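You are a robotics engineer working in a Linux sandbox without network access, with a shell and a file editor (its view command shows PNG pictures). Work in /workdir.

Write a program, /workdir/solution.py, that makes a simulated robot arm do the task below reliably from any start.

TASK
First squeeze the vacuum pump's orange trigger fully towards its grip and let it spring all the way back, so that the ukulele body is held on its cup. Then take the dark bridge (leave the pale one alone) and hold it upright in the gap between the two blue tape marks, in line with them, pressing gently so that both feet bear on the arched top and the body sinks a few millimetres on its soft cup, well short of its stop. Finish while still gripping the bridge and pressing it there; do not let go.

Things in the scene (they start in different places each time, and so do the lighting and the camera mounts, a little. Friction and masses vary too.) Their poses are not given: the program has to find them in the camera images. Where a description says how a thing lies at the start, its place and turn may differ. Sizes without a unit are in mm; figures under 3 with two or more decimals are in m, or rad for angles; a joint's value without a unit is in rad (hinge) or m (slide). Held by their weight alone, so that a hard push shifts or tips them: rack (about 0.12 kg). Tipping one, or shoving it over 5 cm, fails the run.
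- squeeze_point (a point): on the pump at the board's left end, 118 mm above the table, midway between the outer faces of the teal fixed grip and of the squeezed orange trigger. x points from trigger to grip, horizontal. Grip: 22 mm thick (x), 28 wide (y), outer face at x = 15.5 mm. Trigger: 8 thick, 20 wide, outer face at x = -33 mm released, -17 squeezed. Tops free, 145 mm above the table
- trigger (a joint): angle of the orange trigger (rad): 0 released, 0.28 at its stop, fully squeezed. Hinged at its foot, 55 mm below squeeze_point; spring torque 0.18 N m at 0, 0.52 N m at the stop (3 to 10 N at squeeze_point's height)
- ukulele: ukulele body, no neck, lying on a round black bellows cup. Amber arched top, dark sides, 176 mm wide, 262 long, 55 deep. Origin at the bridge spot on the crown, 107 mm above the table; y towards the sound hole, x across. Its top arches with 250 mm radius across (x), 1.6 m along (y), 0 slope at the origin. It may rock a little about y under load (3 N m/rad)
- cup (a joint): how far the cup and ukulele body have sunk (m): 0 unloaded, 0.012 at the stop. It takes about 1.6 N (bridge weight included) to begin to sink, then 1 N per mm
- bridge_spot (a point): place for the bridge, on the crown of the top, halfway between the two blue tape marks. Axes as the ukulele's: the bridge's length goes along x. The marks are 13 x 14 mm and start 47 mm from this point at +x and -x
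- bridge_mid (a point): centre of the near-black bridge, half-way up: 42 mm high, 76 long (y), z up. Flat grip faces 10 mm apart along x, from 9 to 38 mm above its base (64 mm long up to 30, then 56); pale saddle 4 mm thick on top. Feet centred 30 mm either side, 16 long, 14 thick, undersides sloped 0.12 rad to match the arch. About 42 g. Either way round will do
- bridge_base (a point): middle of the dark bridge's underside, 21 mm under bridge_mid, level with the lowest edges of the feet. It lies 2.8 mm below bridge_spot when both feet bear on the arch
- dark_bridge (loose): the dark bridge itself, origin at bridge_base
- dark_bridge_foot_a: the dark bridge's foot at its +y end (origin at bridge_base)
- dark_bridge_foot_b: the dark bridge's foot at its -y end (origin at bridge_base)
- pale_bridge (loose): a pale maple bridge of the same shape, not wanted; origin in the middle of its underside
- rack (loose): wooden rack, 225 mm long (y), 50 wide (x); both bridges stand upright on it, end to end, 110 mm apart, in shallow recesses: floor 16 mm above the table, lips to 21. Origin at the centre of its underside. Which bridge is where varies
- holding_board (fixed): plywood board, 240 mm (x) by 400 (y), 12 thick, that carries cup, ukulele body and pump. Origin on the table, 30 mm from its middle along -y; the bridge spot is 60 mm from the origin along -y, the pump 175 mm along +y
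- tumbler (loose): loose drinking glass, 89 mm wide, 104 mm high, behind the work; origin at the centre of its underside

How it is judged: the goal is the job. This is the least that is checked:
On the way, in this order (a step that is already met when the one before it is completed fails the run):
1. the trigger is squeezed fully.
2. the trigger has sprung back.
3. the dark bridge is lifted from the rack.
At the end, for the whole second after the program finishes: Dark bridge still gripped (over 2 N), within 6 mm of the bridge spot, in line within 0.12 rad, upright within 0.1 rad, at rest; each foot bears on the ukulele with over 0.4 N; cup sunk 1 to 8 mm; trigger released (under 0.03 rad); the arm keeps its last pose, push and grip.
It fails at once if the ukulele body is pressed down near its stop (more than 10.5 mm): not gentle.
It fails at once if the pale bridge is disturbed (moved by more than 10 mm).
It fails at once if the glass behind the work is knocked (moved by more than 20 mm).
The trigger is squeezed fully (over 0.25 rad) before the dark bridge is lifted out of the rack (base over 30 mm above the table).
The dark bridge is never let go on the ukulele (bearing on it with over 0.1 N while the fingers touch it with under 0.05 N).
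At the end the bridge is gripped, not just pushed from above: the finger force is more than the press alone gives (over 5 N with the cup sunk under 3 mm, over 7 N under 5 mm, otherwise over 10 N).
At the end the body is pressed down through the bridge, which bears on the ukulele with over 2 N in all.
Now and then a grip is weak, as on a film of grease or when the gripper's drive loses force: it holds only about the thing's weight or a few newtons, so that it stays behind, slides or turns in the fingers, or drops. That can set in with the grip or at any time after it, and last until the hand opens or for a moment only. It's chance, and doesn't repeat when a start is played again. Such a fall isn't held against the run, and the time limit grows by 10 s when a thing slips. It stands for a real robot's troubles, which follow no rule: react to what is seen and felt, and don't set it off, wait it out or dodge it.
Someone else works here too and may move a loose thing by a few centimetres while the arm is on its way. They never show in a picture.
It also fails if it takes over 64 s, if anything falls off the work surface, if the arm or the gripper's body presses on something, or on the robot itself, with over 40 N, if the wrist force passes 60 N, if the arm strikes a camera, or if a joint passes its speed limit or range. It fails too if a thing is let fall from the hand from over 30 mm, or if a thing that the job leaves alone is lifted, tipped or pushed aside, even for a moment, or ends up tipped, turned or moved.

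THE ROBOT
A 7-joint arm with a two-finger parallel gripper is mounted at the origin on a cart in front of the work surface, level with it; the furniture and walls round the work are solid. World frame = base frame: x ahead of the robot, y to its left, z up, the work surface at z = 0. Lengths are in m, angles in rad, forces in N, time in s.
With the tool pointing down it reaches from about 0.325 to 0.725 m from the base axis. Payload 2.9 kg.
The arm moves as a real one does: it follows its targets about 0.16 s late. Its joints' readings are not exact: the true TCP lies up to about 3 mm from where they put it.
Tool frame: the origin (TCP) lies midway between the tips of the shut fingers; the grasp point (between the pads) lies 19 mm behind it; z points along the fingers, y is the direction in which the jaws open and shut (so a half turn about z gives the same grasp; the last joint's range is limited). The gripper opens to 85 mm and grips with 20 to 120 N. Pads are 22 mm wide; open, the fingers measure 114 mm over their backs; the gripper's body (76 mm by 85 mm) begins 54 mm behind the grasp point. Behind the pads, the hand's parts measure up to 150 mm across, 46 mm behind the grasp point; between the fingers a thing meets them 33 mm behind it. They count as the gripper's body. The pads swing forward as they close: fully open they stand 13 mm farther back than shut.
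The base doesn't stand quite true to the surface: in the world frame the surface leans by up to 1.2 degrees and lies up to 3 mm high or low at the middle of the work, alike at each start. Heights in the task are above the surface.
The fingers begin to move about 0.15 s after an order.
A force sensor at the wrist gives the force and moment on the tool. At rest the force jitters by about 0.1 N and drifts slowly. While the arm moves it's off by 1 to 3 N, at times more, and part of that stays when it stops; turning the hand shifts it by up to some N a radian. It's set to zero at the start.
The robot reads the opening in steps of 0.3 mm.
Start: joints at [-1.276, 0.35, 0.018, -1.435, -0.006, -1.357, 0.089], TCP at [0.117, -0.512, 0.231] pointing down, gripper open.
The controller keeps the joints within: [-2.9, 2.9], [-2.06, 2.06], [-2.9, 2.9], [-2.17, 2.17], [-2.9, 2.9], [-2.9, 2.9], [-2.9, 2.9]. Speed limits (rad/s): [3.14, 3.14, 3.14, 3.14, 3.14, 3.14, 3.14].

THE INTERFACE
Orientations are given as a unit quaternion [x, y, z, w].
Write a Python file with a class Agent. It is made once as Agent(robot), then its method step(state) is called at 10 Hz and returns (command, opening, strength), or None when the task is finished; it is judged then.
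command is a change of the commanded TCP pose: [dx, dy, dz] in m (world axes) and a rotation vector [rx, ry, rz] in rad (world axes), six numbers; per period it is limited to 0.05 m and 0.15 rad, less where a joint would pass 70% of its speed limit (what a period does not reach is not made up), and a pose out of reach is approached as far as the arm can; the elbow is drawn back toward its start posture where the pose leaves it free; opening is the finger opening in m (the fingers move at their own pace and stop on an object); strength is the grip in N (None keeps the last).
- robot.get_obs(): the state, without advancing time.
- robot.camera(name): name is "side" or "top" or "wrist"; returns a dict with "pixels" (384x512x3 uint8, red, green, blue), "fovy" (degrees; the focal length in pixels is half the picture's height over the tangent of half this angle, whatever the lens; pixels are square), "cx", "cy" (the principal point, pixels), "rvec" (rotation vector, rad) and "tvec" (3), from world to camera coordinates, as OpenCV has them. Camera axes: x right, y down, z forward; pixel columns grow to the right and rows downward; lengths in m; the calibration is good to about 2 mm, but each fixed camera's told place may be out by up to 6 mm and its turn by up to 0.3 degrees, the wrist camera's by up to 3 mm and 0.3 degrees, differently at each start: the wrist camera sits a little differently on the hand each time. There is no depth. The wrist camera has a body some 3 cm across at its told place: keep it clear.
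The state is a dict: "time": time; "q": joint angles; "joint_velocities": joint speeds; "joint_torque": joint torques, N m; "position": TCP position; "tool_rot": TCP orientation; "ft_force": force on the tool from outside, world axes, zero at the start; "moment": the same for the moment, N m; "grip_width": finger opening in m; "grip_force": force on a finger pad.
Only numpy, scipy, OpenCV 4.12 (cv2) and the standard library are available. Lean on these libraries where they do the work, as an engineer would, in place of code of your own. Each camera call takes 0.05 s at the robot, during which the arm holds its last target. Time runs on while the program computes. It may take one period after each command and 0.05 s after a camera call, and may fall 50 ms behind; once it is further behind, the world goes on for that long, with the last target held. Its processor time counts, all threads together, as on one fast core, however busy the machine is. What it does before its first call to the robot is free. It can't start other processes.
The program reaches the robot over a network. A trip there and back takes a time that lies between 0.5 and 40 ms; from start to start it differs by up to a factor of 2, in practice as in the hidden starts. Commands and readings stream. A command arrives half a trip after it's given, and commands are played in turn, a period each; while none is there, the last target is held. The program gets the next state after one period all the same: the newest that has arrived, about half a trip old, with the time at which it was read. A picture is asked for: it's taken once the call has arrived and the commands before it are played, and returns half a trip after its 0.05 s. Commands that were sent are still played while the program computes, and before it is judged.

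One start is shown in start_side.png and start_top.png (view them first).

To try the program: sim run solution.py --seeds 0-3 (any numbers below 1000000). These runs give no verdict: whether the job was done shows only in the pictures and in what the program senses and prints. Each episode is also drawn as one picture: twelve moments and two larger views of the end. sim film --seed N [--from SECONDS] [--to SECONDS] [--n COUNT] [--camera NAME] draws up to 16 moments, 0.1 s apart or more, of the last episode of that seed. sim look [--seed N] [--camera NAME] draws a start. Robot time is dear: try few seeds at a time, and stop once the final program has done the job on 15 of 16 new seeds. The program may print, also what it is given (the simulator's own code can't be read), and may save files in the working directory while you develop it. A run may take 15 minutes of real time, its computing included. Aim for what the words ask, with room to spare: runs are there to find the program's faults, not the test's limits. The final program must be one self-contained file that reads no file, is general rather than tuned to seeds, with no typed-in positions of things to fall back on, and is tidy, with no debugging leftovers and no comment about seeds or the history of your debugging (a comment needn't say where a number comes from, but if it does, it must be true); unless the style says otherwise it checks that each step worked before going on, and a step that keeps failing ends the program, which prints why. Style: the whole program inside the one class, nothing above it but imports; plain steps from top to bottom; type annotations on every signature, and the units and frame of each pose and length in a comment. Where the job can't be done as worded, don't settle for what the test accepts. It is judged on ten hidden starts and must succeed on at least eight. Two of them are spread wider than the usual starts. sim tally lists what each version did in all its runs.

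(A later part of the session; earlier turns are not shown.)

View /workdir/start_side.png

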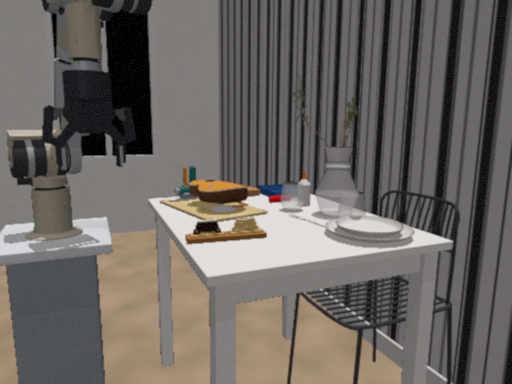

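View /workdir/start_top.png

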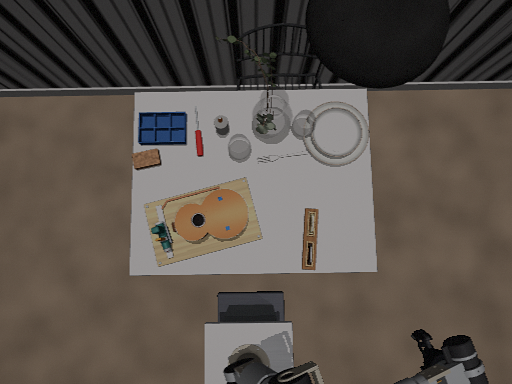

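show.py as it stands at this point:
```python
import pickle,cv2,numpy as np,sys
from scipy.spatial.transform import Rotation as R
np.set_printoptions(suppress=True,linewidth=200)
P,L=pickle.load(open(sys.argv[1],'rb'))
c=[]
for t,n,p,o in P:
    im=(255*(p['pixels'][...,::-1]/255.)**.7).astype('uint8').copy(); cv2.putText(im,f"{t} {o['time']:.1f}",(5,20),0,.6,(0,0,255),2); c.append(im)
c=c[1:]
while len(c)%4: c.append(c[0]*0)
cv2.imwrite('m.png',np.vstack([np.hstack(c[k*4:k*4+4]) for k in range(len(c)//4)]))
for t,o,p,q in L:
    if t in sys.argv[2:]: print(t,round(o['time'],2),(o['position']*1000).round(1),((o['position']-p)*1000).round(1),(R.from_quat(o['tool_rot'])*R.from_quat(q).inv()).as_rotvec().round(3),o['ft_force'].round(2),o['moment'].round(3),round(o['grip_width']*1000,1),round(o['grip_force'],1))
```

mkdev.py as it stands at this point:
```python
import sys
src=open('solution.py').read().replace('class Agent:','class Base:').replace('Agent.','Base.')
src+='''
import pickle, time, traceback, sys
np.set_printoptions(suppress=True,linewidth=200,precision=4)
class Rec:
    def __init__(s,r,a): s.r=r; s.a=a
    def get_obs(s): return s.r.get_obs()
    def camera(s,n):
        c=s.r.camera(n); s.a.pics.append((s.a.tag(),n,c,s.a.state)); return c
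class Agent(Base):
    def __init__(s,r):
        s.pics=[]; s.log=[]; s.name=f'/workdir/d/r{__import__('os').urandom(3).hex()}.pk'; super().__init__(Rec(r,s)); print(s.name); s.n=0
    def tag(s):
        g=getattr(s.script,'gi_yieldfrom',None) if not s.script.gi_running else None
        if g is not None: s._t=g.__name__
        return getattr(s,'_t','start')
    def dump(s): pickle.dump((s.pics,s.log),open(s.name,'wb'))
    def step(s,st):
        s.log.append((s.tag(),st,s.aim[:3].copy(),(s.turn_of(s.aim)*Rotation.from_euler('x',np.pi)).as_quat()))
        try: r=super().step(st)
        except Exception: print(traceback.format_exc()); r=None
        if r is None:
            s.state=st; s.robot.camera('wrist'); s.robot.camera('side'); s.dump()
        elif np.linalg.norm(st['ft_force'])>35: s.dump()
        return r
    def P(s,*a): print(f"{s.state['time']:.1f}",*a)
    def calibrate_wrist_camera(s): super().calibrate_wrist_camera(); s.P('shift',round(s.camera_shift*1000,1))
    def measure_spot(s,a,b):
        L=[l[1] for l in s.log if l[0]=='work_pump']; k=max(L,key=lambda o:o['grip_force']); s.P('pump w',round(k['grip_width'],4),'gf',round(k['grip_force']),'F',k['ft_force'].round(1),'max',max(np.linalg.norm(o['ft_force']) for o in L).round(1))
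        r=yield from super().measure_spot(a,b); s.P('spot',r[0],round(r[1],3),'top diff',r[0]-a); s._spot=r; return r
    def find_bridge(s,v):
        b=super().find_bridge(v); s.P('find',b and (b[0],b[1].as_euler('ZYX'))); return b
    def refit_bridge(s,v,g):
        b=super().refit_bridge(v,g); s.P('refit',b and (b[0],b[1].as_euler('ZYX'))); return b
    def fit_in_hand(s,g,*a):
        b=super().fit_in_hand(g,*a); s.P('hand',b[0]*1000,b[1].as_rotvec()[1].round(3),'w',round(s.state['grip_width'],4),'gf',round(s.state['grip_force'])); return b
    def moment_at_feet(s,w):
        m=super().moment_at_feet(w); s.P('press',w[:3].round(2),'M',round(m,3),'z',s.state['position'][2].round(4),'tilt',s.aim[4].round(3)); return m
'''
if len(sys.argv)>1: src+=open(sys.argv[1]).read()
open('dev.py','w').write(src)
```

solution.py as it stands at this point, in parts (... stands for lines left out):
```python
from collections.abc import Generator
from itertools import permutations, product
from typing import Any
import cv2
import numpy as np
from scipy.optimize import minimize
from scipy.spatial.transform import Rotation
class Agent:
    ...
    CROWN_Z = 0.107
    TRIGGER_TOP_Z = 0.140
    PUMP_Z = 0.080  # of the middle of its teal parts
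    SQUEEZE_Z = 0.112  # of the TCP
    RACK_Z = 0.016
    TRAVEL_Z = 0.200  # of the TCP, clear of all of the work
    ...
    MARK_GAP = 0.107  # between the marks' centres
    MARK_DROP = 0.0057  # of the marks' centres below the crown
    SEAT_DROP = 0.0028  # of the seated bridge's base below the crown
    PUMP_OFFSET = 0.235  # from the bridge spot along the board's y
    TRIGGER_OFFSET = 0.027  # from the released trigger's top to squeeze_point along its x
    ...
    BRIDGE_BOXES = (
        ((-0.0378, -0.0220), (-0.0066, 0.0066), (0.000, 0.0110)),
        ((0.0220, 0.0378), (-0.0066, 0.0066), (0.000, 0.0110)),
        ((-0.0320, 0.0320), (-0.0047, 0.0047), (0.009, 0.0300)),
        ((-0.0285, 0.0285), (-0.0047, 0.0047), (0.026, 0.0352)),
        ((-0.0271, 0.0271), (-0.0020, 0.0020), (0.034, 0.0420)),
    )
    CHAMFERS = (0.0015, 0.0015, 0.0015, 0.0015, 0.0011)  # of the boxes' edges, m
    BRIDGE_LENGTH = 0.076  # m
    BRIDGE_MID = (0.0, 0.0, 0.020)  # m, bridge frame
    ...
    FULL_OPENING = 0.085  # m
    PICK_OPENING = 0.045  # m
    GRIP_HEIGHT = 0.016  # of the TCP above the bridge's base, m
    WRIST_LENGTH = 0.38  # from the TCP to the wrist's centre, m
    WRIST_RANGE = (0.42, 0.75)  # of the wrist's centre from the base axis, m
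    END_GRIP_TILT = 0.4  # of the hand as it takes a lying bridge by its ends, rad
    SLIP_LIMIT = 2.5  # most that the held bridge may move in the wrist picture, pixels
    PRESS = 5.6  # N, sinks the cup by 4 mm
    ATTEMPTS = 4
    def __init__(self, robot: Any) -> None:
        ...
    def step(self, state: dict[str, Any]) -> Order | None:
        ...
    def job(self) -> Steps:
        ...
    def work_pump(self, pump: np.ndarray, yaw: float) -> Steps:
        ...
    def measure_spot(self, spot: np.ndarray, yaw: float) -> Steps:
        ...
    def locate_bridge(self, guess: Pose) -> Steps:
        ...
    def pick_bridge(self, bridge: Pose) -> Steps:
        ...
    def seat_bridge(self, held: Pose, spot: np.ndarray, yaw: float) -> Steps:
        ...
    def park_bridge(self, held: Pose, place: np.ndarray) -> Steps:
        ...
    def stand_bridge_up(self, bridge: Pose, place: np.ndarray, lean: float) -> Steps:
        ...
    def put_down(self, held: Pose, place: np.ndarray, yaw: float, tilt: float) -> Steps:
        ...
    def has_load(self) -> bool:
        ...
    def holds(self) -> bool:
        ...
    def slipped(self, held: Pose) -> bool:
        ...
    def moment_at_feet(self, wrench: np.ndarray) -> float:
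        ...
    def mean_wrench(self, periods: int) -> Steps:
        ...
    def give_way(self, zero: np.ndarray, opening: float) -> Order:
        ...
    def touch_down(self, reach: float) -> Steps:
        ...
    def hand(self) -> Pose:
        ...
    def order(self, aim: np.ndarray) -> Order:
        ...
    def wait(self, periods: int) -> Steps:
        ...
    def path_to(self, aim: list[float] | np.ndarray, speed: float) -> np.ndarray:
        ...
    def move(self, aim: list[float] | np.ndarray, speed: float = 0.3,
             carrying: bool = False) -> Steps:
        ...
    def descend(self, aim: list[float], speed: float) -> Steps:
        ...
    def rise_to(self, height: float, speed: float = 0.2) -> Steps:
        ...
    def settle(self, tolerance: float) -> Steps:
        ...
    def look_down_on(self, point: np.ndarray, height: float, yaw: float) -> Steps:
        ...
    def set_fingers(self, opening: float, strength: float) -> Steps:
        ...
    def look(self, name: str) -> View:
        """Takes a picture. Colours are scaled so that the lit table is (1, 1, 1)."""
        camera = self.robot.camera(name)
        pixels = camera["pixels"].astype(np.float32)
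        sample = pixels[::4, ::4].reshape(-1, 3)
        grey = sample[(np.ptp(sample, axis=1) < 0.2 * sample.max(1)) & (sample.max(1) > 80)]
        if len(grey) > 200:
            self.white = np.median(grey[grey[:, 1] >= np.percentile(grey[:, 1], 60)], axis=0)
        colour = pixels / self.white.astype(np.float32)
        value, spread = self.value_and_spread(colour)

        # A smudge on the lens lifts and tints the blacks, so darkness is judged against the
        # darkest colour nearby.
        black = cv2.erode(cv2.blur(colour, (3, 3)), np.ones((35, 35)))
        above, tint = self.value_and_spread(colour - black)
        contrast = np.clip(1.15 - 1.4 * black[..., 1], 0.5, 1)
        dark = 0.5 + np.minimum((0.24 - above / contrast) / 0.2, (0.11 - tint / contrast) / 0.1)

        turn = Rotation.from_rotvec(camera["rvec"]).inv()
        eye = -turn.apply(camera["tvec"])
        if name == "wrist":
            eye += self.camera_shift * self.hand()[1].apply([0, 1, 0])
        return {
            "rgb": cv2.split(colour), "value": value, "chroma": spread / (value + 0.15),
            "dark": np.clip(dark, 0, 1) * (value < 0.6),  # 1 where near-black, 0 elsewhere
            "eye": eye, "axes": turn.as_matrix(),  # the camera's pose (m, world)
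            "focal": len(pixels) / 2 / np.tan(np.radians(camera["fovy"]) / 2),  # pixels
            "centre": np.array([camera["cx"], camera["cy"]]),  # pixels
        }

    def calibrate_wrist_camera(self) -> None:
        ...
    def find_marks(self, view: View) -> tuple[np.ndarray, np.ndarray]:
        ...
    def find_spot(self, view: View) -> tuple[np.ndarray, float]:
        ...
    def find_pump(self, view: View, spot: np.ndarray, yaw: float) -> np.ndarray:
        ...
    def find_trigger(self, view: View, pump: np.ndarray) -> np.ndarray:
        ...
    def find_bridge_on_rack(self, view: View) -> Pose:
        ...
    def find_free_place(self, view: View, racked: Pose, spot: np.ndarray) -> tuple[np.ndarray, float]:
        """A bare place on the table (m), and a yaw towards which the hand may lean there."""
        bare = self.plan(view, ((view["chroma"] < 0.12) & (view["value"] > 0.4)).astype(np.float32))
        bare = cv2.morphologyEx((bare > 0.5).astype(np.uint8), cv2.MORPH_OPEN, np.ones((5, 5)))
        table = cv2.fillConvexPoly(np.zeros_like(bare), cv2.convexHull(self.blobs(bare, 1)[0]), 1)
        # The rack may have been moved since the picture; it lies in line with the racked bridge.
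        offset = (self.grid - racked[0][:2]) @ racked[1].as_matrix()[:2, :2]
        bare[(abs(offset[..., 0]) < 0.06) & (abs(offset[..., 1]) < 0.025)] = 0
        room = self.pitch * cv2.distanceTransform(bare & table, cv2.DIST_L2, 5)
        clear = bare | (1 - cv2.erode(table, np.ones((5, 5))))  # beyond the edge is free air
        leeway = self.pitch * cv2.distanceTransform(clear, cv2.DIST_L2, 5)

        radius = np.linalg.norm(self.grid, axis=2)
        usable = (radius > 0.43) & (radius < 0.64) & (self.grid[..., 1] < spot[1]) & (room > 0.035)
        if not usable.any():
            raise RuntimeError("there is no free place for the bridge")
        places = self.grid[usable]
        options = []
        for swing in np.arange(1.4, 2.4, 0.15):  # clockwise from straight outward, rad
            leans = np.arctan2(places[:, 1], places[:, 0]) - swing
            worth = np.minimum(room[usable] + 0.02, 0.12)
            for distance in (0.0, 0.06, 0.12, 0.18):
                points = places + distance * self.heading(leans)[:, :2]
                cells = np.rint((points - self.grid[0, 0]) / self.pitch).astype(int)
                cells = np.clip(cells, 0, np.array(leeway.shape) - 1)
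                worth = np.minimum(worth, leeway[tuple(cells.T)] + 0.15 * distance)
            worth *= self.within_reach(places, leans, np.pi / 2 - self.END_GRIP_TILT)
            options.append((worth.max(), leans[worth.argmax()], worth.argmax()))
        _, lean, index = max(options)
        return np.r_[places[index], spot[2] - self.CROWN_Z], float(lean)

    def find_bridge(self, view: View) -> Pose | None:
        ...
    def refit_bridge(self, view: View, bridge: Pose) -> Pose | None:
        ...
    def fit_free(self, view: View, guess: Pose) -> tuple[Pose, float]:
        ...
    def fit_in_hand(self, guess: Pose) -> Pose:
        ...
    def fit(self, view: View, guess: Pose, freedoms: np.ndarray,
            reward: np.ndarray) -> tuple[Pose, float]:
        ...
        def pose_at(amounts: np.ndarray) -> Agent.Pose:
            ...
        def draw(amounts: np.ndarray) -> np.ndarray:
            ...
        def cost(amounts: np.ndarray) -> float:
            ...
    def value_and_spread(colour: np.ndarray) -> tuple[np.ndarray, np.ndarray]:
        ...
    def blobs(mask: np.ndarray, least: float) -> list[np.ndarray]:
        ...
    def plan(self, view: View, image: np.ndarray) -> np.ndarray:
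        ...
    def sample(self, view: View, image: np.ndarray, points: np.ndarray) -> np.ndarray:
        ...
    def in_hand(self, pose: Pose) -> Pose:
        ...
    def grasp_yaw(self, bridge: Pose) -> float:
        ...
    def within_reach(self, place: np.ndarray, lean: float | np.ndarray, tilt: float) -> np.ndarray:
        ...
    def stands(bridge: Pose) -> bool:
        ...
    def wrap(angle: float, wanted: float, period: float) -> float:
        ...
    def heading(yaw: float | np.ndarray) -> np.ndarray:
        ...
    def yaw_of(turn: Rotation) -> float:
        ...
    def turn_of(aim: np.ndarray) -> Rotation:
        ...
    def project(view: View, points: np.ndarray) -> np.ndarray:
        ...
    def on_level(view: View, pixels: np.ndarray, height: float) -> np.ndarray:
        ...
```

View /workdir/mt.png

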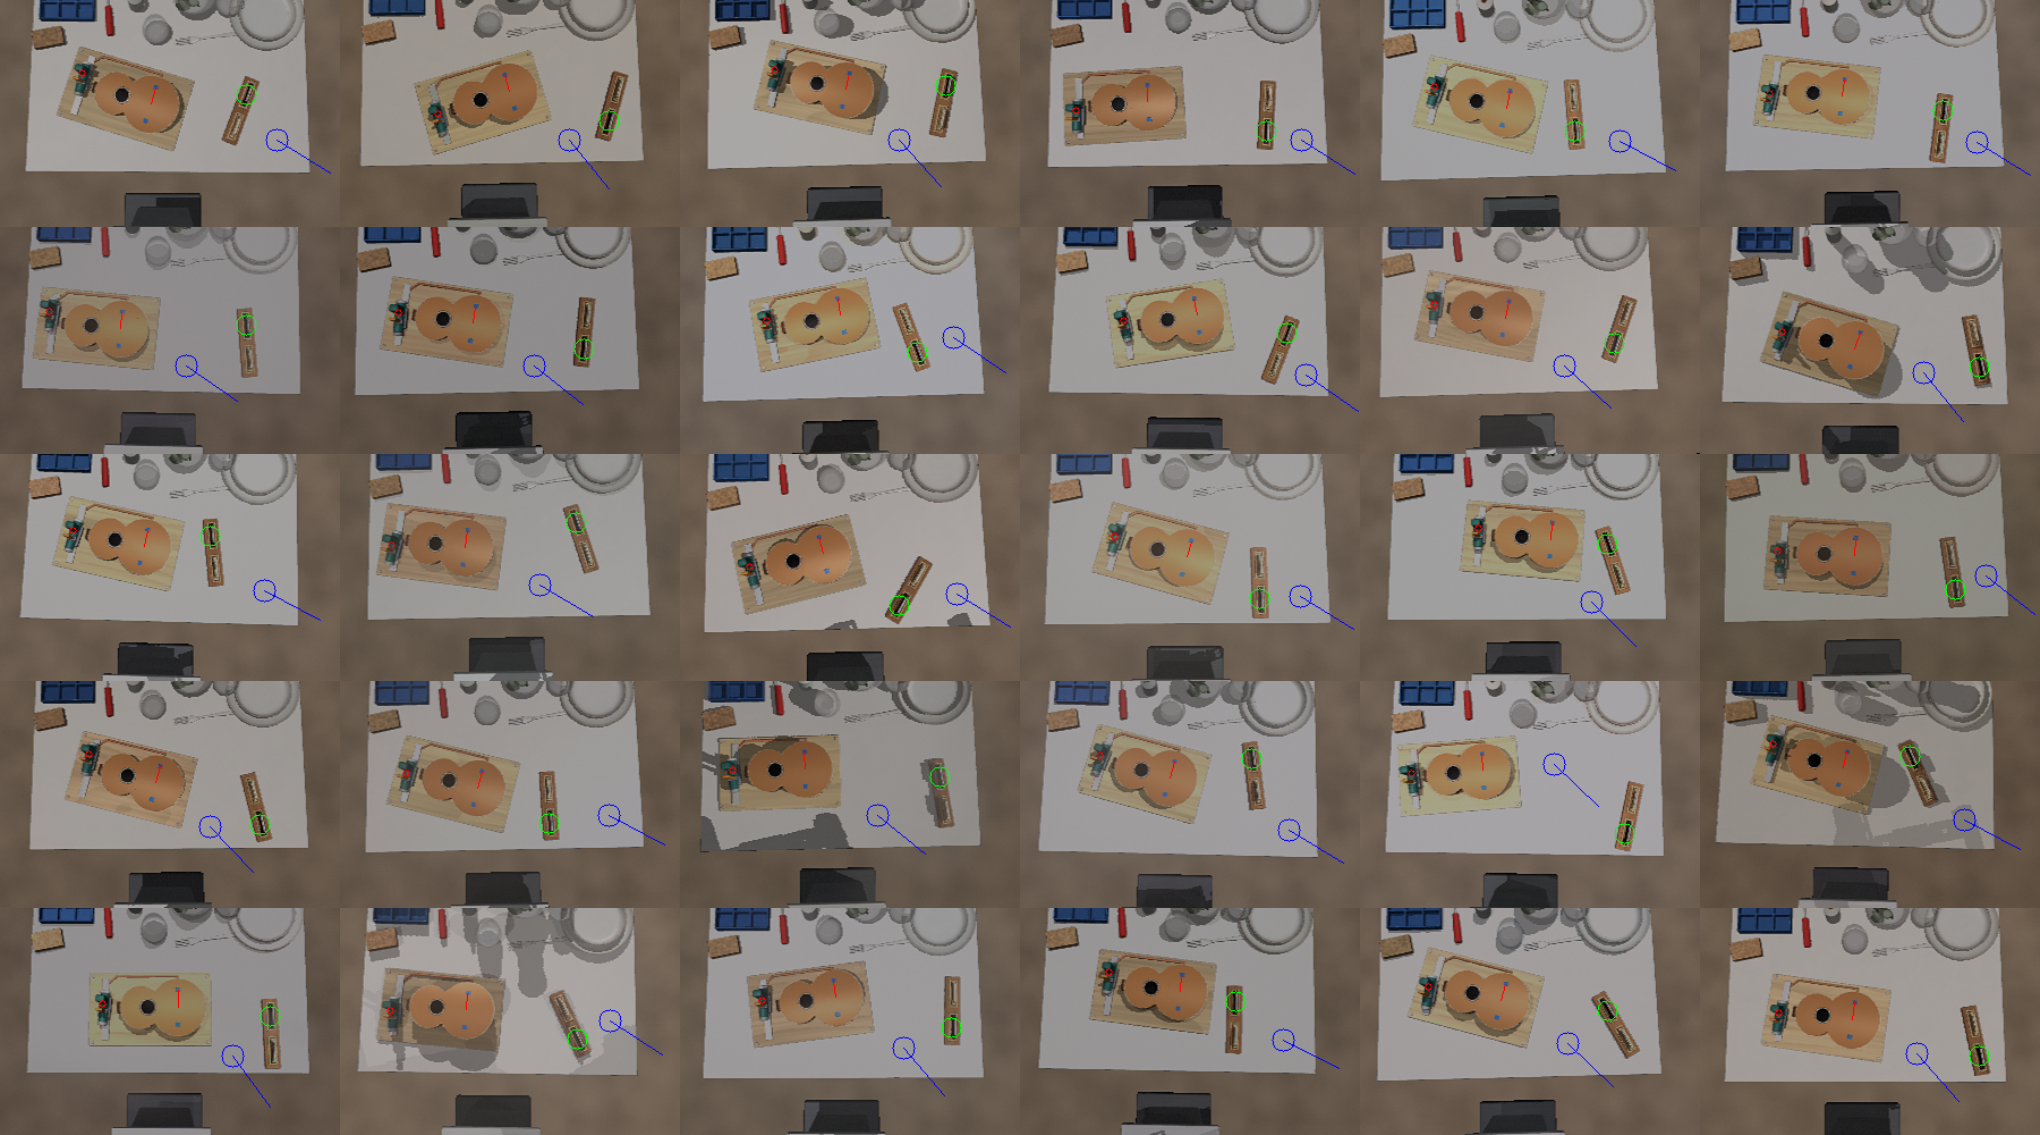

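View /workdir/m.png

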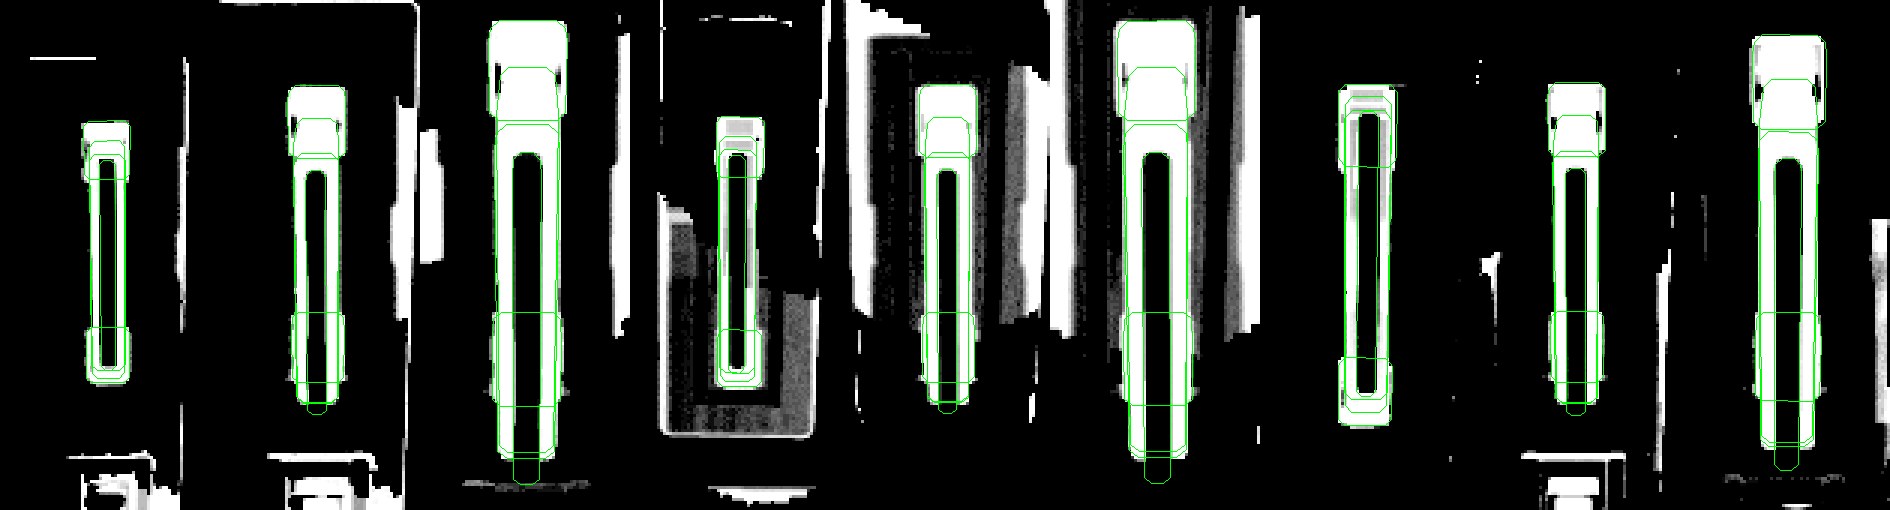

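```bash
cd /workdir; sed -i 's|(0.11 - tint / contrast) / 0.1)|(0.09 - tint / contrast) / 0.08)|; s|(room > 0.035)|(room > 0.045)|' solution.py; python3 - <<'E'
s=open('mkdev.py').read()
s=s.replace("""    def moment_at_feet(s,w):""","""    def seat_bridge(s,held,spot,yaw):
        ok=yield from super().seat_bridge(held,spot,yaw)
        if ok:
            v=s.look('wrist')|s.mount; r,g,b=v['rgb']; bl=[x for x in s.blobs((b>r+.04)&(b>g),150) if abs(x[:,0].mean()-256)<25]
            m=s.on_level(v,bl[0].mean(0),held[0][2]+.0028-.0057); s.P('END off mm (x,y)',((m-held[0])[:2]-[.0535,0])*1000,'sink by travel',round(1000*(spot[2]-.0028-held[0][2]-s.state['position'][2]),1))
        return ok
    def moment_at_feet(s,w):""")
s=s.replace("s.P('hand',b[0]*1000,b[1].as_rotvec()[1].round(3),","e=[[0.038,0,0.003],[0.027,0,0.040]]; s.P('hand',(b[0]*1000).round(1),b[1].as_rotvec()[1].round(3),'px',(s.project(s.mount,b[0]+b[1].apply(e))-s.project(s.mount,g[0]+g[1].apply(e)))[:,1].round(1),")
open('mkdev.py','w').write(s)
E
python3 mkdev.py; sim run dev.py --seeds 1,14,20,27
```

```text
seed 1: ran (36.18 s, 0.13 s of it while the program computed)
  peaks (forces smoothed over 0.04 s; joint_speed as a share of its limit): {'wrist_N': 13.02, 'joint_speed': 0.29}
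  printed:
    /workdir/d/rb32d29.pk
    0.1 shift -1.9
    12.7 pump w 0.0336 gf 31 F [2.1 1.3 7.6] max 17.2
    16.8 spot [ 0.5511 -0.0464  0.1072] 0.262 top diff [ 0.0033 -0.0064  0.0002]
    18.6 find (array([ 0.4522, -0.3648,  0.02  ]), array([2.8208, 0.    , 0.    ]))
    20.8 refit (array([ 0.4517, -0.3646,  0.0174]), array([2.8198, 0.    , 0.    ]))
    22.3 refit (array([ 0.4521, -0.3652,  0.0185]), array([2.8197, 0.    , 0.    ]))
    23.0 hand [  1.2   0.  -14.2] 0.008 px [-0.6 -1.2] w 0.0086 gf 61
    23.9 hand [  1.    0.  -14.5] 0.008 px [0.3 0.3] w 0.0086 gf 61
    25.0 hand [  0.9   0.  -14.2] 0.019 px [ 0.3 -0.5] w 0.0086 gf 61
    26.8 hand [  0.9   0.  -15.1] 0.002 px [0.3 0.5] w 0.0086 gf 61
    27.7 hand [  0.7   0.  -15.4] 0.012 px [ 0.3 -0.4] w 0.0086 gf 61
    31.9 hand [  0.8   0.  -15.3] 0.007 px [0.3 0. ] w 0.0086 gf 62
    31.9 press [-0.12 -0.21  5.54] M -0.098 z 0.116 tilt 0.0
    32.6 hand [  0.5   0.  -15.7] 0.006 px [0.6 0.4] w 0.0086 gf 62
    32.6 press [-0.26  0.13  9.11] M -0.057 z 0.1124 tilt -0.02
    33.3 hand [  0.5   0.  -15.8] 0.008 px [0.6 0.2] w 0.0086 gf 62
    33.3 press [ 0.15 -0.23  8.  ] M -0.04 z 0.1137 tilt -0.031
    33.9 hand [  0.7   0.  -15.7] 0.005 px [0.4 0.2] w 0.0086 gf 62
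    33.9 press [ 0.16 -0.3   6.7 ] M -0.032 z 0.1148 tilt -0.039
    34.6 hand [  0.6   0.  -15.6] 0.005 px [0.4 0.2] w 0.0086 gf 62
    34.6 press [ 0.34 -0.45  6.05] M -0.001 z 0.1156 tilt -0.045
    34.6 END off mm (x,y) [-0.6166  0.123 ] sink by travel 3.0
    The bridge is seated and pressed at 34.6 s.
seed 14: ran (31.6 s, 0.17 s of it while the program computed)
  peaks (forces smoothed over 0.04 s; joint_speed as a share of its limit): {'wrist_N': 11.82, 'joint_speed': 0.3}
  printed:
    /workdir/d/r4b681c.pk
    0.1 shift 0.8
    11.9 pump w 0.0336 gf 30 F [0.8 0.8 4.8] max 12.3
    15.7 spot [0.558  0.0469 0.1082] 0.207 top diff [ 0.0009 -0.0053  0.0012]
    17.4 find (array([ 0.3974, -0.1931,  0.0236]), array([2.5642, 0.    , 0.    ]))
    19.7 refit (array([ 0.3973, -0.1934,  0.0208]), array([2.5651, 0.    , 0.    ]))
    21.0 refit (array([ 0.3971, -0.194 ,  0.021 ]), array([2.5635, 0.    , 0.    ]))
    21.7 hand [  0.8   0.  -15.6] 0.011 px [-0.5 -1.5] w 0.0086 gf 62
    22.6 hand [  0.6   0.  -15.4] 0.022 px [ 0.2 -0.6] w 0.0086 gf 61
    23.7 hand [  0.7   0.  -14.9] 0.015 px [0.4 0.5] w 0.0086 gf 61
    25.3 hand [  0.3   0.  -16.5] 0.014 px [ 0.4 -0.1] w 0.0086 gf 61
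    26.2 hand [  0.4   0.  -16.4] 0.014 px [ 0.3 -0.2] w 0.0086 gf 61
    30.0 hand [  0.3   0.  -15.9] 0.019 px [ 0.6 -0.1] w 0.0086 gf 62
    30.0 press [-0.39  0.19  5.45] M -0.055 z 0.1173 tilt 0.0
    30.0 END off mm (x,y) [-0.8897 -0.2554] sink by travel 3.7
    The bridge is seated and pressed at 30.0 s.
seed 20: ran (32.87 s, 0.13 s of it while the program computed)
  peaks (forces smoothed over 0.04 s; joint_speed as a share of its limit): {'wrist_N': 11.7, 'joint_speed': 0.31}
  printed:
    /workdir/d/rf7635a.pk
    0.1 shift 0.3
    12.1 pump w 0.0339 gf 30 F [ 4.7 -0.1  8.2] max 12.3
    15.9 spot [0.5801 0.0889 0.1086] 0.006 top diff [0.0021 0.0077 0.0016]
    18.1 find (array([ 0.5543, -0.3475,  0.0181]), array([0.1188, 0.    , 0.    ]))
    19.4 refit (array([ 0.5537, -0.3473,  0.0159]), array([0.1254, 0.    , 0.    ]))
    22.1 refit (array([ 0.5542, -0.3475,  0.0176]), array([0.1276, 0.    , 0.    ]))
    22.8 hand [  0.    0.  -15.9] 0.006 px [-0.2 -0.9] w 0.0086 gf 61
    23.7 hand [ -0.    0.  -16.3] 0.006 px [-0.  -0.1] w 0.0086 gf 61
    24.9 hand [ -0.3   0.  -16.6] 0.008 px [ 0.2 -0.1] w 0.0086 gf 61
    27.1 hand [ -0.6   0.  -17.1] 0.011 px [ 0.4 -0.3] w 0.0086 gf 61
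    27.9 hand [ -0.5   0.  -17. ] 0.012 px [ 0.3 -0.5] w 0.0086 gf 61
    31.3 hand [ -0.7   0.  -16.8] 0.015 px [ 0.6 -0.3] w 0.0086 gf 62
    31.3 press [-1.54 -0.21  5.23] M -0.062 z 0.1181 tilt 0.0
    31.3 END off mm (x,y) [ 0.3223 -0.4015] sink by travel 3.6
    The bridge is seated and pressed at 31.3 s.
seed 27: ran (28.77 s, 0.12 s of it while the program computed)
  peaks (forces smoothed over 0.04 s; joint_speed as a share of its limit): {'wrist_N': 12.53, 'joint_speed': 0.3}
  printed:
    /workdir/d/re8fe23.pk
    0.1 shift 1.8
    11.8 pump w 0.033 gf 29 F [1.4 0.7 6.6] max 12.7
    15.6 spot [ 0.5801 -0.0236  0.1056] -0.114 top diff [-0.0027  0.0026 -0.0014]
    16.9 find (array([ 0.5555, -0.207 ,  0.0172]), array([3.1241, 0.    , 0.    ]))
    17.9 refit (array([ 0.5544, -0.2069,  0.013 ]), array([3.1196, 0.    , 0.    ]))
    19.4 refit (array([ 0.5545, -0.2071,  0.0149]), array([3.1191, 0.    , 0.    ]))
    20.1 hand [  0.    0.  -13.8] 0.011 px [-0.2 -1.1] w 0.0086 gf 62
    20.9 hand [  0.   0. -14.] 0.013 px [-0.2 -0.5] w 0.0086 gf 61
    22.1 hand [ -0.2   0.  -14.2] 0.014 px [ 0.2 -0.2] w 0.0086 gf 61
    23.3 hand [  0.1   0.  -13.6] 0.012 px [-0.1 -0.1] w 0.0086 gf 61
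    24.1 hand [  0.    0.  -13.9] 0.007 px [-0.   0.2] w 0.0086 gf 61
    27.2 hand [ -0.1   0.  -14. ] 0.013 px [ 0.  -0.2] w 0.0086 gf 62
    27.2 press [-0.91  0.31  5.56] M 0.042 z 0.1119 tilt 0.0
    27.2 END off mm (x,y) [-0.1434 -0.0041] sink by travel 4.7
    The bridge is seated and pressed at 27.2 s.
seed 1 drawn, picture: /workdir/pics/film_13_1.png
seed 14 drawn, picture: /workdir/pics/film_13_14.png
seed 20 drawn, picture: /workdir/pics/film_13_20.png
seed 27 drawn, picture: /workdir/pics/film_13_27.png
4 run
```

```bash
cd /workdir; python3 show.py d/rb32d29.pk seat_bridge | tail -n 75 | cut -c12-; echo; python3 show.py d/rf7635a.pk seat_bridge | tail -n 32 | cut -c12-
```

```text
 26.78 [547.6 -49.5 155.4] [-2.3 -2.8  1.8] [-0.    -0.003 -0.005] [-0.13  0.49  0.37] [0.02  0.015 0.014] 8.6 61.0
 26.96 [549.5 -45.8 154.4] [-0.4  0.9  1.2] [-0.    -0.001  0.002] [-0.14  0.61  0.2 ] [0.017 0.026 0.008] 8.6 61.0
 27.06 [549.5 -47.  153.9] [-0.4 -0.3  3.1] [-0.002 -0.     0.001] [-0.05  0.73  0.38] [0.007 0.017 0.008] 8.6 61.0
 27.16 [548.8 -47.8 152.6] [-1.1 -1.1  6.4] [-0.004  0.002  0.001] [0.1  0.33 0.34] [ 0.009  0.026 -0.001] 8.6 61.0
 27.26 [550.6 -47.4 150.4] [ 0.7 -0.8 10.3] [-0.002 -0.002  0.   ] [-0.27  0.34  0.42] [0.012 0.04  0.012] 8.6 61.0
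 27.36 [552.  -47.2 146.3] [ 2.1 -0.5 12.2] [-0.001 -0.005 -0.   ] [-0.16  0.39  0.39] [0.02  0.022 0.006] 8.6 60.9
 27.46 [550.9 -46.9 139.7] [ 1.  -0.2 10.3] [-0.001 -0.003 -0.   ] [-0.55  0.46 -0.33] [ 0.006  0.039 -0.001] 8.6 60.9
 27.56 [550.3 -46.7 134.1] [0.4 0.  7.1] [-0.    -0.001 -0.   ] [0.17 0.33 0.09] [-0.002  0.025 -0.001] 8.6 60.9
 27.66 [550.  -46.5 130.3] [0.1 0.1 3.6] [-0.    -0.001 -0.   ] [-0.11  0.21 -0.07] [0.019 0.02  0.003] 8.6 60.9
 27.82 [549.8 -46.5 127.7] [-0.1  0.2  1.1] [-0.    -0.001 -0.   ] [-0.2   0.57  0.58] [-0.     0.019  0.005] 8.6 60.9
 27.93 [549.7 -46.5 127.3] [-0.2  0.2  0.7] [ 0. -0.  0.] [-0.05  0.56  0.47] [0.01  0.021 0.02 ] 8.6 60.9
 28.02 [549.4 -46.4 126.9] [-0.5  0.2  0.3] [0. 0. 0.] [0.04 0.69 0.34] [0.011 0.026 0.014] 8.6 60.9
 28.12 [549.  -46.5 126.5] [-0.9  0.2 -0.1] [0.    0.001 0.   ] [0.18 0.53 0.4 ] [0.002 0.022 0.017] 8.6 60.9
 28.23 [548.6 -46.5 126.1] [-1.3  0.2 -0.5] [0.    0.002 0.   ] [0.28 0.53 0.31] [0.017 0.019 0.004] 8.6 61.0
 28.32 [548.2 -46.5 125.8] [-1.7  0.2 -0.8] [0.    0.003 0.   ] [0.27 0.3  0.24] [0.021 0.02  0.005] 8.6 61.0
 28.43 [547.8 -46.5 125.4] [-2.1  0.2 -1.2] [0.    0.004 0.   ] [0.04 0.11 0.27] [0.004 0.026 0.012] 8.6 61.0
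 28.52 [548.4 -46.5 125.7] [-1.5  0.2 -0.9] [0.    0.003 0.   ] [0.11 0.29 0.47] [0.018 0.025 0.014] 8.6 61.0
 28.62 [549.3 -46.5 126.4] [-0.6  0.1 -0.3] [ 0.     0.001 -0.   ] [-0.03  0.24  0.04] [0.015 0.01  0.007] 8.6 61.0
 28.73 [549.9 -46.6 126.8] [0.  0.1 0.2] [ 0. -0. -0.] [-0.22  0.43  0.09] [0.005 0.021 0.009] 8.6 61.0
 28.82 [550.3 -46.6 127. ] [0.4 0.1 0.4] [ 0.    -0.001 -0.   ] [0.03 0.43 0.08] [-0.    0.02 -0.  ] 8.6 61.0
 28.93 [550.5 -46.6 127.1] [0.6 0.1 0.5] [ 0.    -0.002 -0.   ] [-0.06  0.47  0.09] [-0.     0.029  0.01 ] 8.6 61.0
 29.02 [550.6 -46.6 127.2] [0.7 0.  0.6] [ 0.    -0.002 -0.   ] [0.08 0.6  0.06] [0.003 0.021 0.002] 8.6 61.0
 29.12 [550.7 -46.6 127.2] [0.7 0.  0.5] [ 0.    -0.002 -0.   ] [0.06 0.62 0.02] [0.005 0.022 0.002] 8.6 61.0
 29.23 [550.6 -46.6 127.1] [0.7 0.  0.5] [ 0.    -0.002 -0.   ] [-0.1   0.66  0.02] [0.004 0.019 0.028] 8.6 61.0
 29.32 [550.6 -46.7 127.1] [0.7 0.  0.5] [ 0.    -0.002 -0.   ] [-0.06  0.42 -0.12] [ 0.009  0.024 -0.006] 8.6 61.0
 29.43 [550.5 -46.7 127. ] [0.6 0.  0.4] [ 0.    -0.002 -0.   ] [-0.03  0.51  0.11] [-0.002  0.034  0.019] 8.6 61.0
 29.52 [550.5 -46.6 127. ] [0.6 0.  0.4] [ 0.    -0.002 -0.   ] [-0.03  0.54  0.09] [0.015 0.023 0.002] 8.6 61.0
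 29.62 [550.5 -46.7 126.9] [0.6 0.  0.3] [ 0.    -0.002 -0.   ] [0.04 0.54 0.05] [0.006 0.014 0.018] 8.6 61.0
 29.73 [550.5 -46.7 126.9] [0.6 0.  0.3] [ 0.    -0.002 -0.   ] [0.06 0.55 0.11] [-0.003  0.034  0.011] 8.6 61.0
 29.82 [550.5 -46.6 126.9] [0.6 0.  0.3] [ 0.    -0.002  0.   ] [0.09 0.49 0.09] [ 0.01   0.025 -0.004] 8.6 61.0
 29.93 [550.5 -46.7 126.9] [0.6 0.  1. ] [ 0.    -0.002 -0.   ] [0.01 0.49 0.25] [0.002 0.038 0.004] 8.6 61.0
 30.02 [550.3 -46.7 126.5] [0.4 0.  1.3] [ 0.    -0.001 -0.   ] [0.   0.38 0.2 ] [-0.008  0.018  0.009] 8.6 61.0
 30.12 [550.  -46.7 126.1] [ 0.1 -0.   1.6] [-0.  0. -0.] [-0.09  0.56  0.32] [ 0.014  0.022 -0.   ] 8.6 61.0
 30.23 [549.8 -46.7 125.6] [-0.1 -0.   1.8] [-0.     0.001 -0.   ] [0.03 0.55 0.17] [0.022 0.021 0.016] 8.6 61.0
 30.32 [550.1 -46.7 125.1] [ 0.2 -0.   2. ] [-0.  0. -0.] [-0.03  0.63  0.13] [-0.006  0.012  0.008] 8.6 61.0
 30.43 [550.6 -46.7 124.5] [ 0.7 -0.   2.1] [-0.    -0.001 -0.   ] [0.3  0.61 0.16] [0.018 0.011 0.022] 8.6 61.0
 30.52 [551.  -46.7 124. ] [ 1.1 -0.   2.3] [ 0.    -0.002 -0.   ] [0.07 0.7  0.2 ] [0.004 0.028 0.012] 8.6 61.0
 30.62 [551.4 -46.7 123.5] [ 1.5 -0.   2.5] [ 0.    -0.003 -0.   ] [0.09 0.62 0.31] [ 0.016  0.023 -0.001] 8.6 61.0
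 30.73 [551.7 -46.7 123. ] [ 1.8 -0.   2.7] [ 0.    -0.004 -0.   ] [-0.05  0.77  0.21] [0.014 0.028 0.009] 8.6 61.0
 30.82 [551.5 -46.7 122.2] [ 1.6 -0.   2.6] [-0.    -0.003 -0.   ] [0.05 0.53 0.23] [0.007 0.017 0.014] 8.6 60.9
 30.93 [551.  -46.7 121. ] [1.1 0.  2.1] [ 0.    -0.002 -0.   ] [0.19 0.39 0.13] [0.013 0.02  0.001] 8.6 60.9
 31.02 [550.6 -46.7 120.1] [ 0.7 -0.   1.8] [-0.    -0.001 -0.   ] [-0.06  0.33 -0.03] [0.003 0.03  0.002] 8.6 60.9
 31.12 [550.8 -46.8 119.6] [ 0.9 -0.1  2.1] [-0.    -0.002 -0.   ] [0.15 0.33 2.29] [0.012 0.015 0.015] 8.6 61.2
 31.23 [550.7 -46.8 118.9] [ 0.8 -0.1  2.1] [-0.    -0.002 -0.   ] [0.1  0.48 3.13] [ 0.03  -0.017  0.016] 8.6 61.3
 31.32 [550.7 -46.7 118.2] [ 0.8 -0.1  2.1] [-0.    -0.002 -0.   ] [0.02 0.4  3.69] [ 0.03  -0.034 -0.014] 8.6 61.3
 31.43 [550.7 -46.8 117.5] [ 0.8 -0.1  2. ] [-0.    -0.002 -0.   ] [0.14 0.26 4.77] [ 0.013 -0.049 -0.001] 8.6 61.4
 31.52 [550.7 -46.8 116.7] [ 0.8 -0.1  1.3] [-0.    -0.002 -0.   ] [0.18 0.4  4.94] [ 0.025 -0.05   0.013] 8.6 61.5
 31.62 [550.7 -46.8 116.3] [ 0.8 -0.1  0.9] [-0.    -0.002 -0.   ] [0.04 0.26 5.37] [ 0.018 -0.049  0.004] 8.6 61.6
 31.73 [550.7 -46.7 116.2] [ 0.8 -0.1  0.8] [-0.    -0.002 -0.   ] [-0.1   0.27  5.66] [ 0.039 -0.045  0.011] 8.6 61.6
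 31.82 [550.6 -46.8 116.1] [ 0.7 -0.1  0.7] [-0.    -0.002 -0.   ] [-0.1   0.36  5.66] [ 0.03  -0.039  0.002] 8.6 61.6
 31.93 [550.6 -46.8 116. ] [ 0.7 -0.1  0.6] [-0.    -0.002 -0.   ] [-0.03  0.32  5.56] [ 0.037 -0.036  0.006] 8.6 61.6
 32.09 [550.7 -46.7 115.8] [ 0.8 -0.1  0.4] [-0.005  0.016 -0.   ] [-0.4   0.52  6.71] [0.04  0.037 0.008] 8.6 61.8
 32.19 [550.5 -46.8 113.4] [ 0.6 -0.1 -2. ] [-0.003  0.012 -0.   ] [-0.02  0.25  8.44] [ 0.017 -0.035  0.005] 8.6 62.1
 32.29 [550.5 -46.8 112.7] [ 0.6 -0.2 -2.7] [-0.001  0.007 -0.   ] [-0.04  0.28  9.17] [ 0.033 -0.003  0.007] 8.6 62.1
 32.39 [550.4 -46.9 112.5] [ 0.5 -0.2 -2.9] [-0.001  0.005 -0.001] [-0.05  0.7   9.16] [0.096 0.009 0.01 ] 8.6 62.2
 32.49 [550.4 -46.9 112.5] [ 0.5 -0.2 -2.9] [-0.     0.004 -0.001] [-0.29  0.72  9.28] [0.071 0.033 0.003] 8.6 62.2
 32.59 [550.5 -46.9 112.4] [ 0.6 -0.2 -2.9] [-0.     0.004 -0.001] [-0.32  0.55  9.14] [ 0.078  0.03  -0.   ] 8.6 62.2
 32.76 [550.4 -46.9 112.5] [ 0.5 -0.2 -4.4] [-0.003  0.014 -0.001] [-0.23  0.53  9.24] [0.04  0.006 0.004] 8.6 62.2
 32.86 [550.4 -46.9 113. ] [ 0.5 -0.2 -3.8] [-0.002  0.01  -0.001] [0.05 0.3  8.66] [ 0.015 -0.026 -0.005] 8.6 62.1
 32.96 [550.4 -46.9 113.5] [ 0.5 -0.2 -3.3] [-0.001  0.006 -0.001] [0.17 0.48 8.21] [ 0.038 -0.036  0.015] 8.6 62.0
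 33.06 [550.4 -46.9 113.6] [ 0.5 -0.2 -3.2] [-0.001  0.005 -0.001] [0.19 0.26 8.14] [ 0.029 -0.031  0.016] 8.6 62.0
 33.16 [550.3 -46.9 113.7] [ 0.4 -0.3 -3.2] [-0.     0.005 -0.001] [0.16 0.35 8.06] [ 0.009 -0.029 -0.001] 8.6 62.0
 33.26 [550.3 -46.9 113.7] [ 0.4 -0.2 -3.2] [-0.     0.005 -0.001] [0.23 0.29 8.07] [ 0.021 -0.027  0.017] 8.6 62.0
 33.43 [550.3 -46.9 113.7] [ 0.4 -0.2 -4.7] [-0.002  0.012 -0.001] [0.03 0.33 8.05] [ 0.019 -0.008  0.002] 8.6 62.0
 33.53 [550.3 -47.  114.3] [ 0.4 -0.3 -4.1] [-0.001  0.008 -0.001] [-0.2   0.42  7.21] [-0.017 -0.031 -0.01 ] 8.6 61.9
 33.63 [550.3 -47.  114.7] [ 0.4 -0.3 -3.7] [-0.001  0.006 -0.001] [0.2  0.19 7.09] [ 0.001 -0.028  0.007] 8.6 61.9
 33.73 [550.3 -46.9 114.8] [ 0.4 -0.3 -3.6] [-0.     0.005 -0.001] [0.14 0.22 6.8 ] [-0.018 -0.04  -0.008] 8.6 61.9
 33.83 [550.3 -47.  114.8] [ 0.4 -0.3 -3.5] [-0.     0.005 -0.001] [0.26 0.25 6.71] [-0.017 -0.023  0.007] 8.6 61.9
 33.93 [550.3 -47.  114.8] [ 0.4 -0.3 -3.5] [-0.     0.005 -0.001] [0.21 0.21 6.84] [-0.029 -0.028 -0.009] 8.6 61.9
 34.1 [550.3 -47.  114.9] [ 0.4 -0.3 -4.4] [-0.002  0.011 -0.001] [-0.05  0.27  6.77] [-0.027  0.03   0.011] 8.6 61.9
 34.2 [550.2 -47.  115.2] [ 0.3 -0.3 -4. ] [-0.001  0.008 -0.001] [0.14 0.12 6.28] [-0.041 -0.022 -0.004] 8.6 61.9
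 34.3 [550.2 -47.  115.5] [ 0.3 -0.3 -3.8] [-0.001  0.006 -0.001] [0.23 0.16 6.25] [-0.022 -0.026  0.002] 8.6 61.8
 34.4 [550.2 -47.  115.5] [ 0.3 -0.3 -3.7] [-0.     0.005 -0.001] [0.33 0.06 6.01] [-0.047 -0.025 -0.001] 8.6 61.8
 34.5 [550.2 -47.  115.5] [ 0.3 -0.3 -3.7] [-0.     0.005 -0.001] [0.46 0.06 6.18] [-0.05  -0.023 -0.002] 8.6 61.8
 34.6 [550.2 -47.  115.6] [ 0.3 -0.3 -3.7] [-0.     0.005 -0.001] [0.36 0.1  6.21] [-0.044 -0.04  -0.002] 8.6 61.8

 28.19 [580.5  88.6 131.3] [ 0.4 -0.4  1.6] [-0.001 -0.002 -0.   ] [-0.29 -0.39  0.31] [-0.002  0.023  0.004] 8.6 61.2
 28.29 [580.4  88.6 131.1] [ 0.3 -0.3  1.4] [-0.001 -0.002 -0.   ] [-0.23 -0.19  0.24] [-0.002  0.045  0.   ] 8.6 61.2
 28.39 [580.3  88.6 130.9] [ 0.2 -0.4  1.2] [-0.001 -0.002 -0.   ] [-0.06 -0.2   0.48] [-0.002  0.021  0.005] 8.6 61.2
 28.49 [580.2  88.7 130.7] [ 0.1 -0.3  1. ] [-0.001 -0.001 -0.   ] [-0.21 -0.18  0.2 ] [0.007 0.023 0.002] 8.6 61.2
 28.59 [580.1  88.6 130.4] [-0.  -0.3  0.7] [-0.001 -0.001 -0.   ] [-0.12 -0.21  0.27] [-0.002  0.034  0.012] 8.6 61.2
 28.69 [579.9  88.7 130.2] [-0.2 -0.3  0.5] [-0.001 -0.    -0.   ] [-0.27 -0.11  0.29] [ 0.004  0.025 -0.02 ] 8.6 61.2
 28.79 [579.8  88.7 130. ] [-0.3 -0.2  0.3] [-0.001  0.    -0.   ] [-0.38 -0.07  0.28] [0.003 0.02  0.005] 8.6 61.2
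 28.89 [579.7  88.7 129.9] [-0.4 -0.3  0.2] [-0.001  0.    -0.   ] [-0.19 -0.03  0.32] [-0.004  0.027  0.015] 8.6 61.2
 28.99 [579.6  88.7 129.8] [-0.5 -0.3  0.1] [-0.001  0.001 -0.   ] [-0.22 -0.12  0.3 ] [-0.004  0.02   0.004] 8.6 61.2
 29.09 [579.5  88.6 129.7] [-0.6 -0.3  0.7] [-0.001  0.001 -0.   ] [-0.34  0.1   0.28] [ 0.001  0.028 -0.017] 8.6 61.2
 29.19 [579.6  88.6 129.4] [-0.5 -0.3  1.1] [-0.001  0.001 -0.   ] [-0.22  0.2   0.27] [ 0.012  0.026 -0.   ] 8.6 61.1
 29.29 [579.8  88.7 129. ] [-0.3 -0.2  1.4] [-0.001  0.    -0.   ] [-0.34 -0.09  0.2 ] [0.016 0.031 0.012] 8.6 61.1
 29.39 [580.   88.8 128.6] [-0.  -0.2  1.6] [-0.001 -0.    -0.   ] [-0.66  0.04  0.25] [-0.009  0.037 -0.005] 8.6 61.1
 29.49 [580.4  88.9 128.1] [ 0.3 -0.1  1.9] [-0.    -0.001 -0.   ] [-0.47 -0.12  0.13] [ 0.002  0.035 -0.008] 8.6 61.1
 29.59 [580.7  88.9 127.7] [ 0.6 -0.   2.2] [-0.    -0.002 -0.   ] [-0.58 -0.24  0.03] [-0.006  0.037  0.011] 8.6 61.1
 29.69 [581.   88.9 127.2] [0.9 0.  2.4] [-0.    -0.002 -0.   ] [-0.57 -0.4   0.09] [-0.001  0.022 -0.014] 8.6 61.1
 29.79 [581.3  89.1 126.8] [1.2 0.1 2.7] [ 0.    -0.003 -0.   ] [-0.65 -0.4   0.31] [ 0.006  0.027 -0.009] 8.6 61.2
 29.89 [580.9  88.9 125.7] [ 0.8 -0.   2.3] [-0.    -0.002 -0.   ] [-0.57 -0.33  0.22] [ 0.001  0.049 -0.002] 8.6 61.2
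 29.99 [580.6  88.9 124.8] [ 0.5 -0.1  2.1] [-0.    -0.002 -0.   ] [-0.57 -0.46  0.4 ] [ 0.013  0.031 -0.012] 8.6 61.2
 30.09 [580.4  88.8 124. ] [ 0.4 -0.1  2. ] [-0.    -0.001 -0.   ] [-1.03 -0.3   0.23] [ 0.009  0.032 -0.022] 8.6 61.2
 30.19 [580.3  88.8 123.2] [ 0.2 -0.1  1.9] [-0.    -0.001 -0.   ] [-0.7  -0.34  0.18] [ 0.001  0.035 -0.01 ] 8.6 61.2
 30.29 [580.3  88.9 122.4] [ 0.2 -0.1  1.8] [-0.    -0.001 -0.   ] [-0.63 -0.25  0.15] [-0.01   0.024 -0.008] 8.6 61.2
 30.39 [580.4  88.8 122.1] [ 0.3 -0.2  2.1] [-0.001 -0.001 -0.   ] [-1.03 -0.3   2.32] [-0.001  0.115 -0.01 ] 8.6 61.3
 30.49 [580.4  88.8 121.5] [ 0.3 -0.2  2.3] [-0.001 -0.002 -0.   ] [-1.09 -0.41  2.56] [0.017 0.123 0.012] 8.6 61.4
 30.59 [580.4  88.8 120.7] [ 0.3 -0.2  2.2] [-0.001 -0.001 -0.   ] [-1.15 -0.1   3.29] [ 0.02   0.144 -0.008] 8.6 61.5
 30.69 [580.4  88.8 120.1] [ 0.3 -0.2  2.3] [-0.001 -0.002 -0.   ] [-1.29 -0.45  4.04] [ 0.022  0.179 -0.002] 8.6 61.5
 30.79 [580.4  88.8 119.4] [ 0.3 -0.2  2.2] [-0.001 -0.001 -0.   ] [-1.47 -0.28  4.53] [ 0.042  0.187 -0.018] 8.6 61.6
 30.89 [580.4  88.8 118.7] [ 0.3 -0.2  1.5] [-0.001 -0.001 -0.   ] [-1.52 -0.44  5.49] [ 0.053  0.207 -0.01 ] 8.6 61.7
 30.99 [580.4  88.8 118.4] [ 0.3 -0.1  1.2] [-0.001 -0.001 -0.   ] [-1.76 -0.26  5.37] [ 0.044  0.233 -0.006] 8.6 61.8
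 31.09 [580.4  88.8 118.2] [ 0.3 -0.2  1.1] [-0.001 -0.001 -0.   ] [-1.8  -0.35  5.49] [ 0.054  0.242 -0.005] 8.6 61.8
 31.19 [580.4  88.8 118.2] [ 0.3 -0.1  1.1] [-0.001 -0.001 -0.   ] [-1.77 -0.24  5.53] [ 0.036  0.23  -0.02 ] 8.6 61.8
 31.29 [580.3  88.8 118.1] [ 0.3 -0.2  1. ] [-0.001 -0.001 -0.   ] [-1.83 -0.28  5.57] [ 0.053  0.196 -0.022] 8.6 61.8
```

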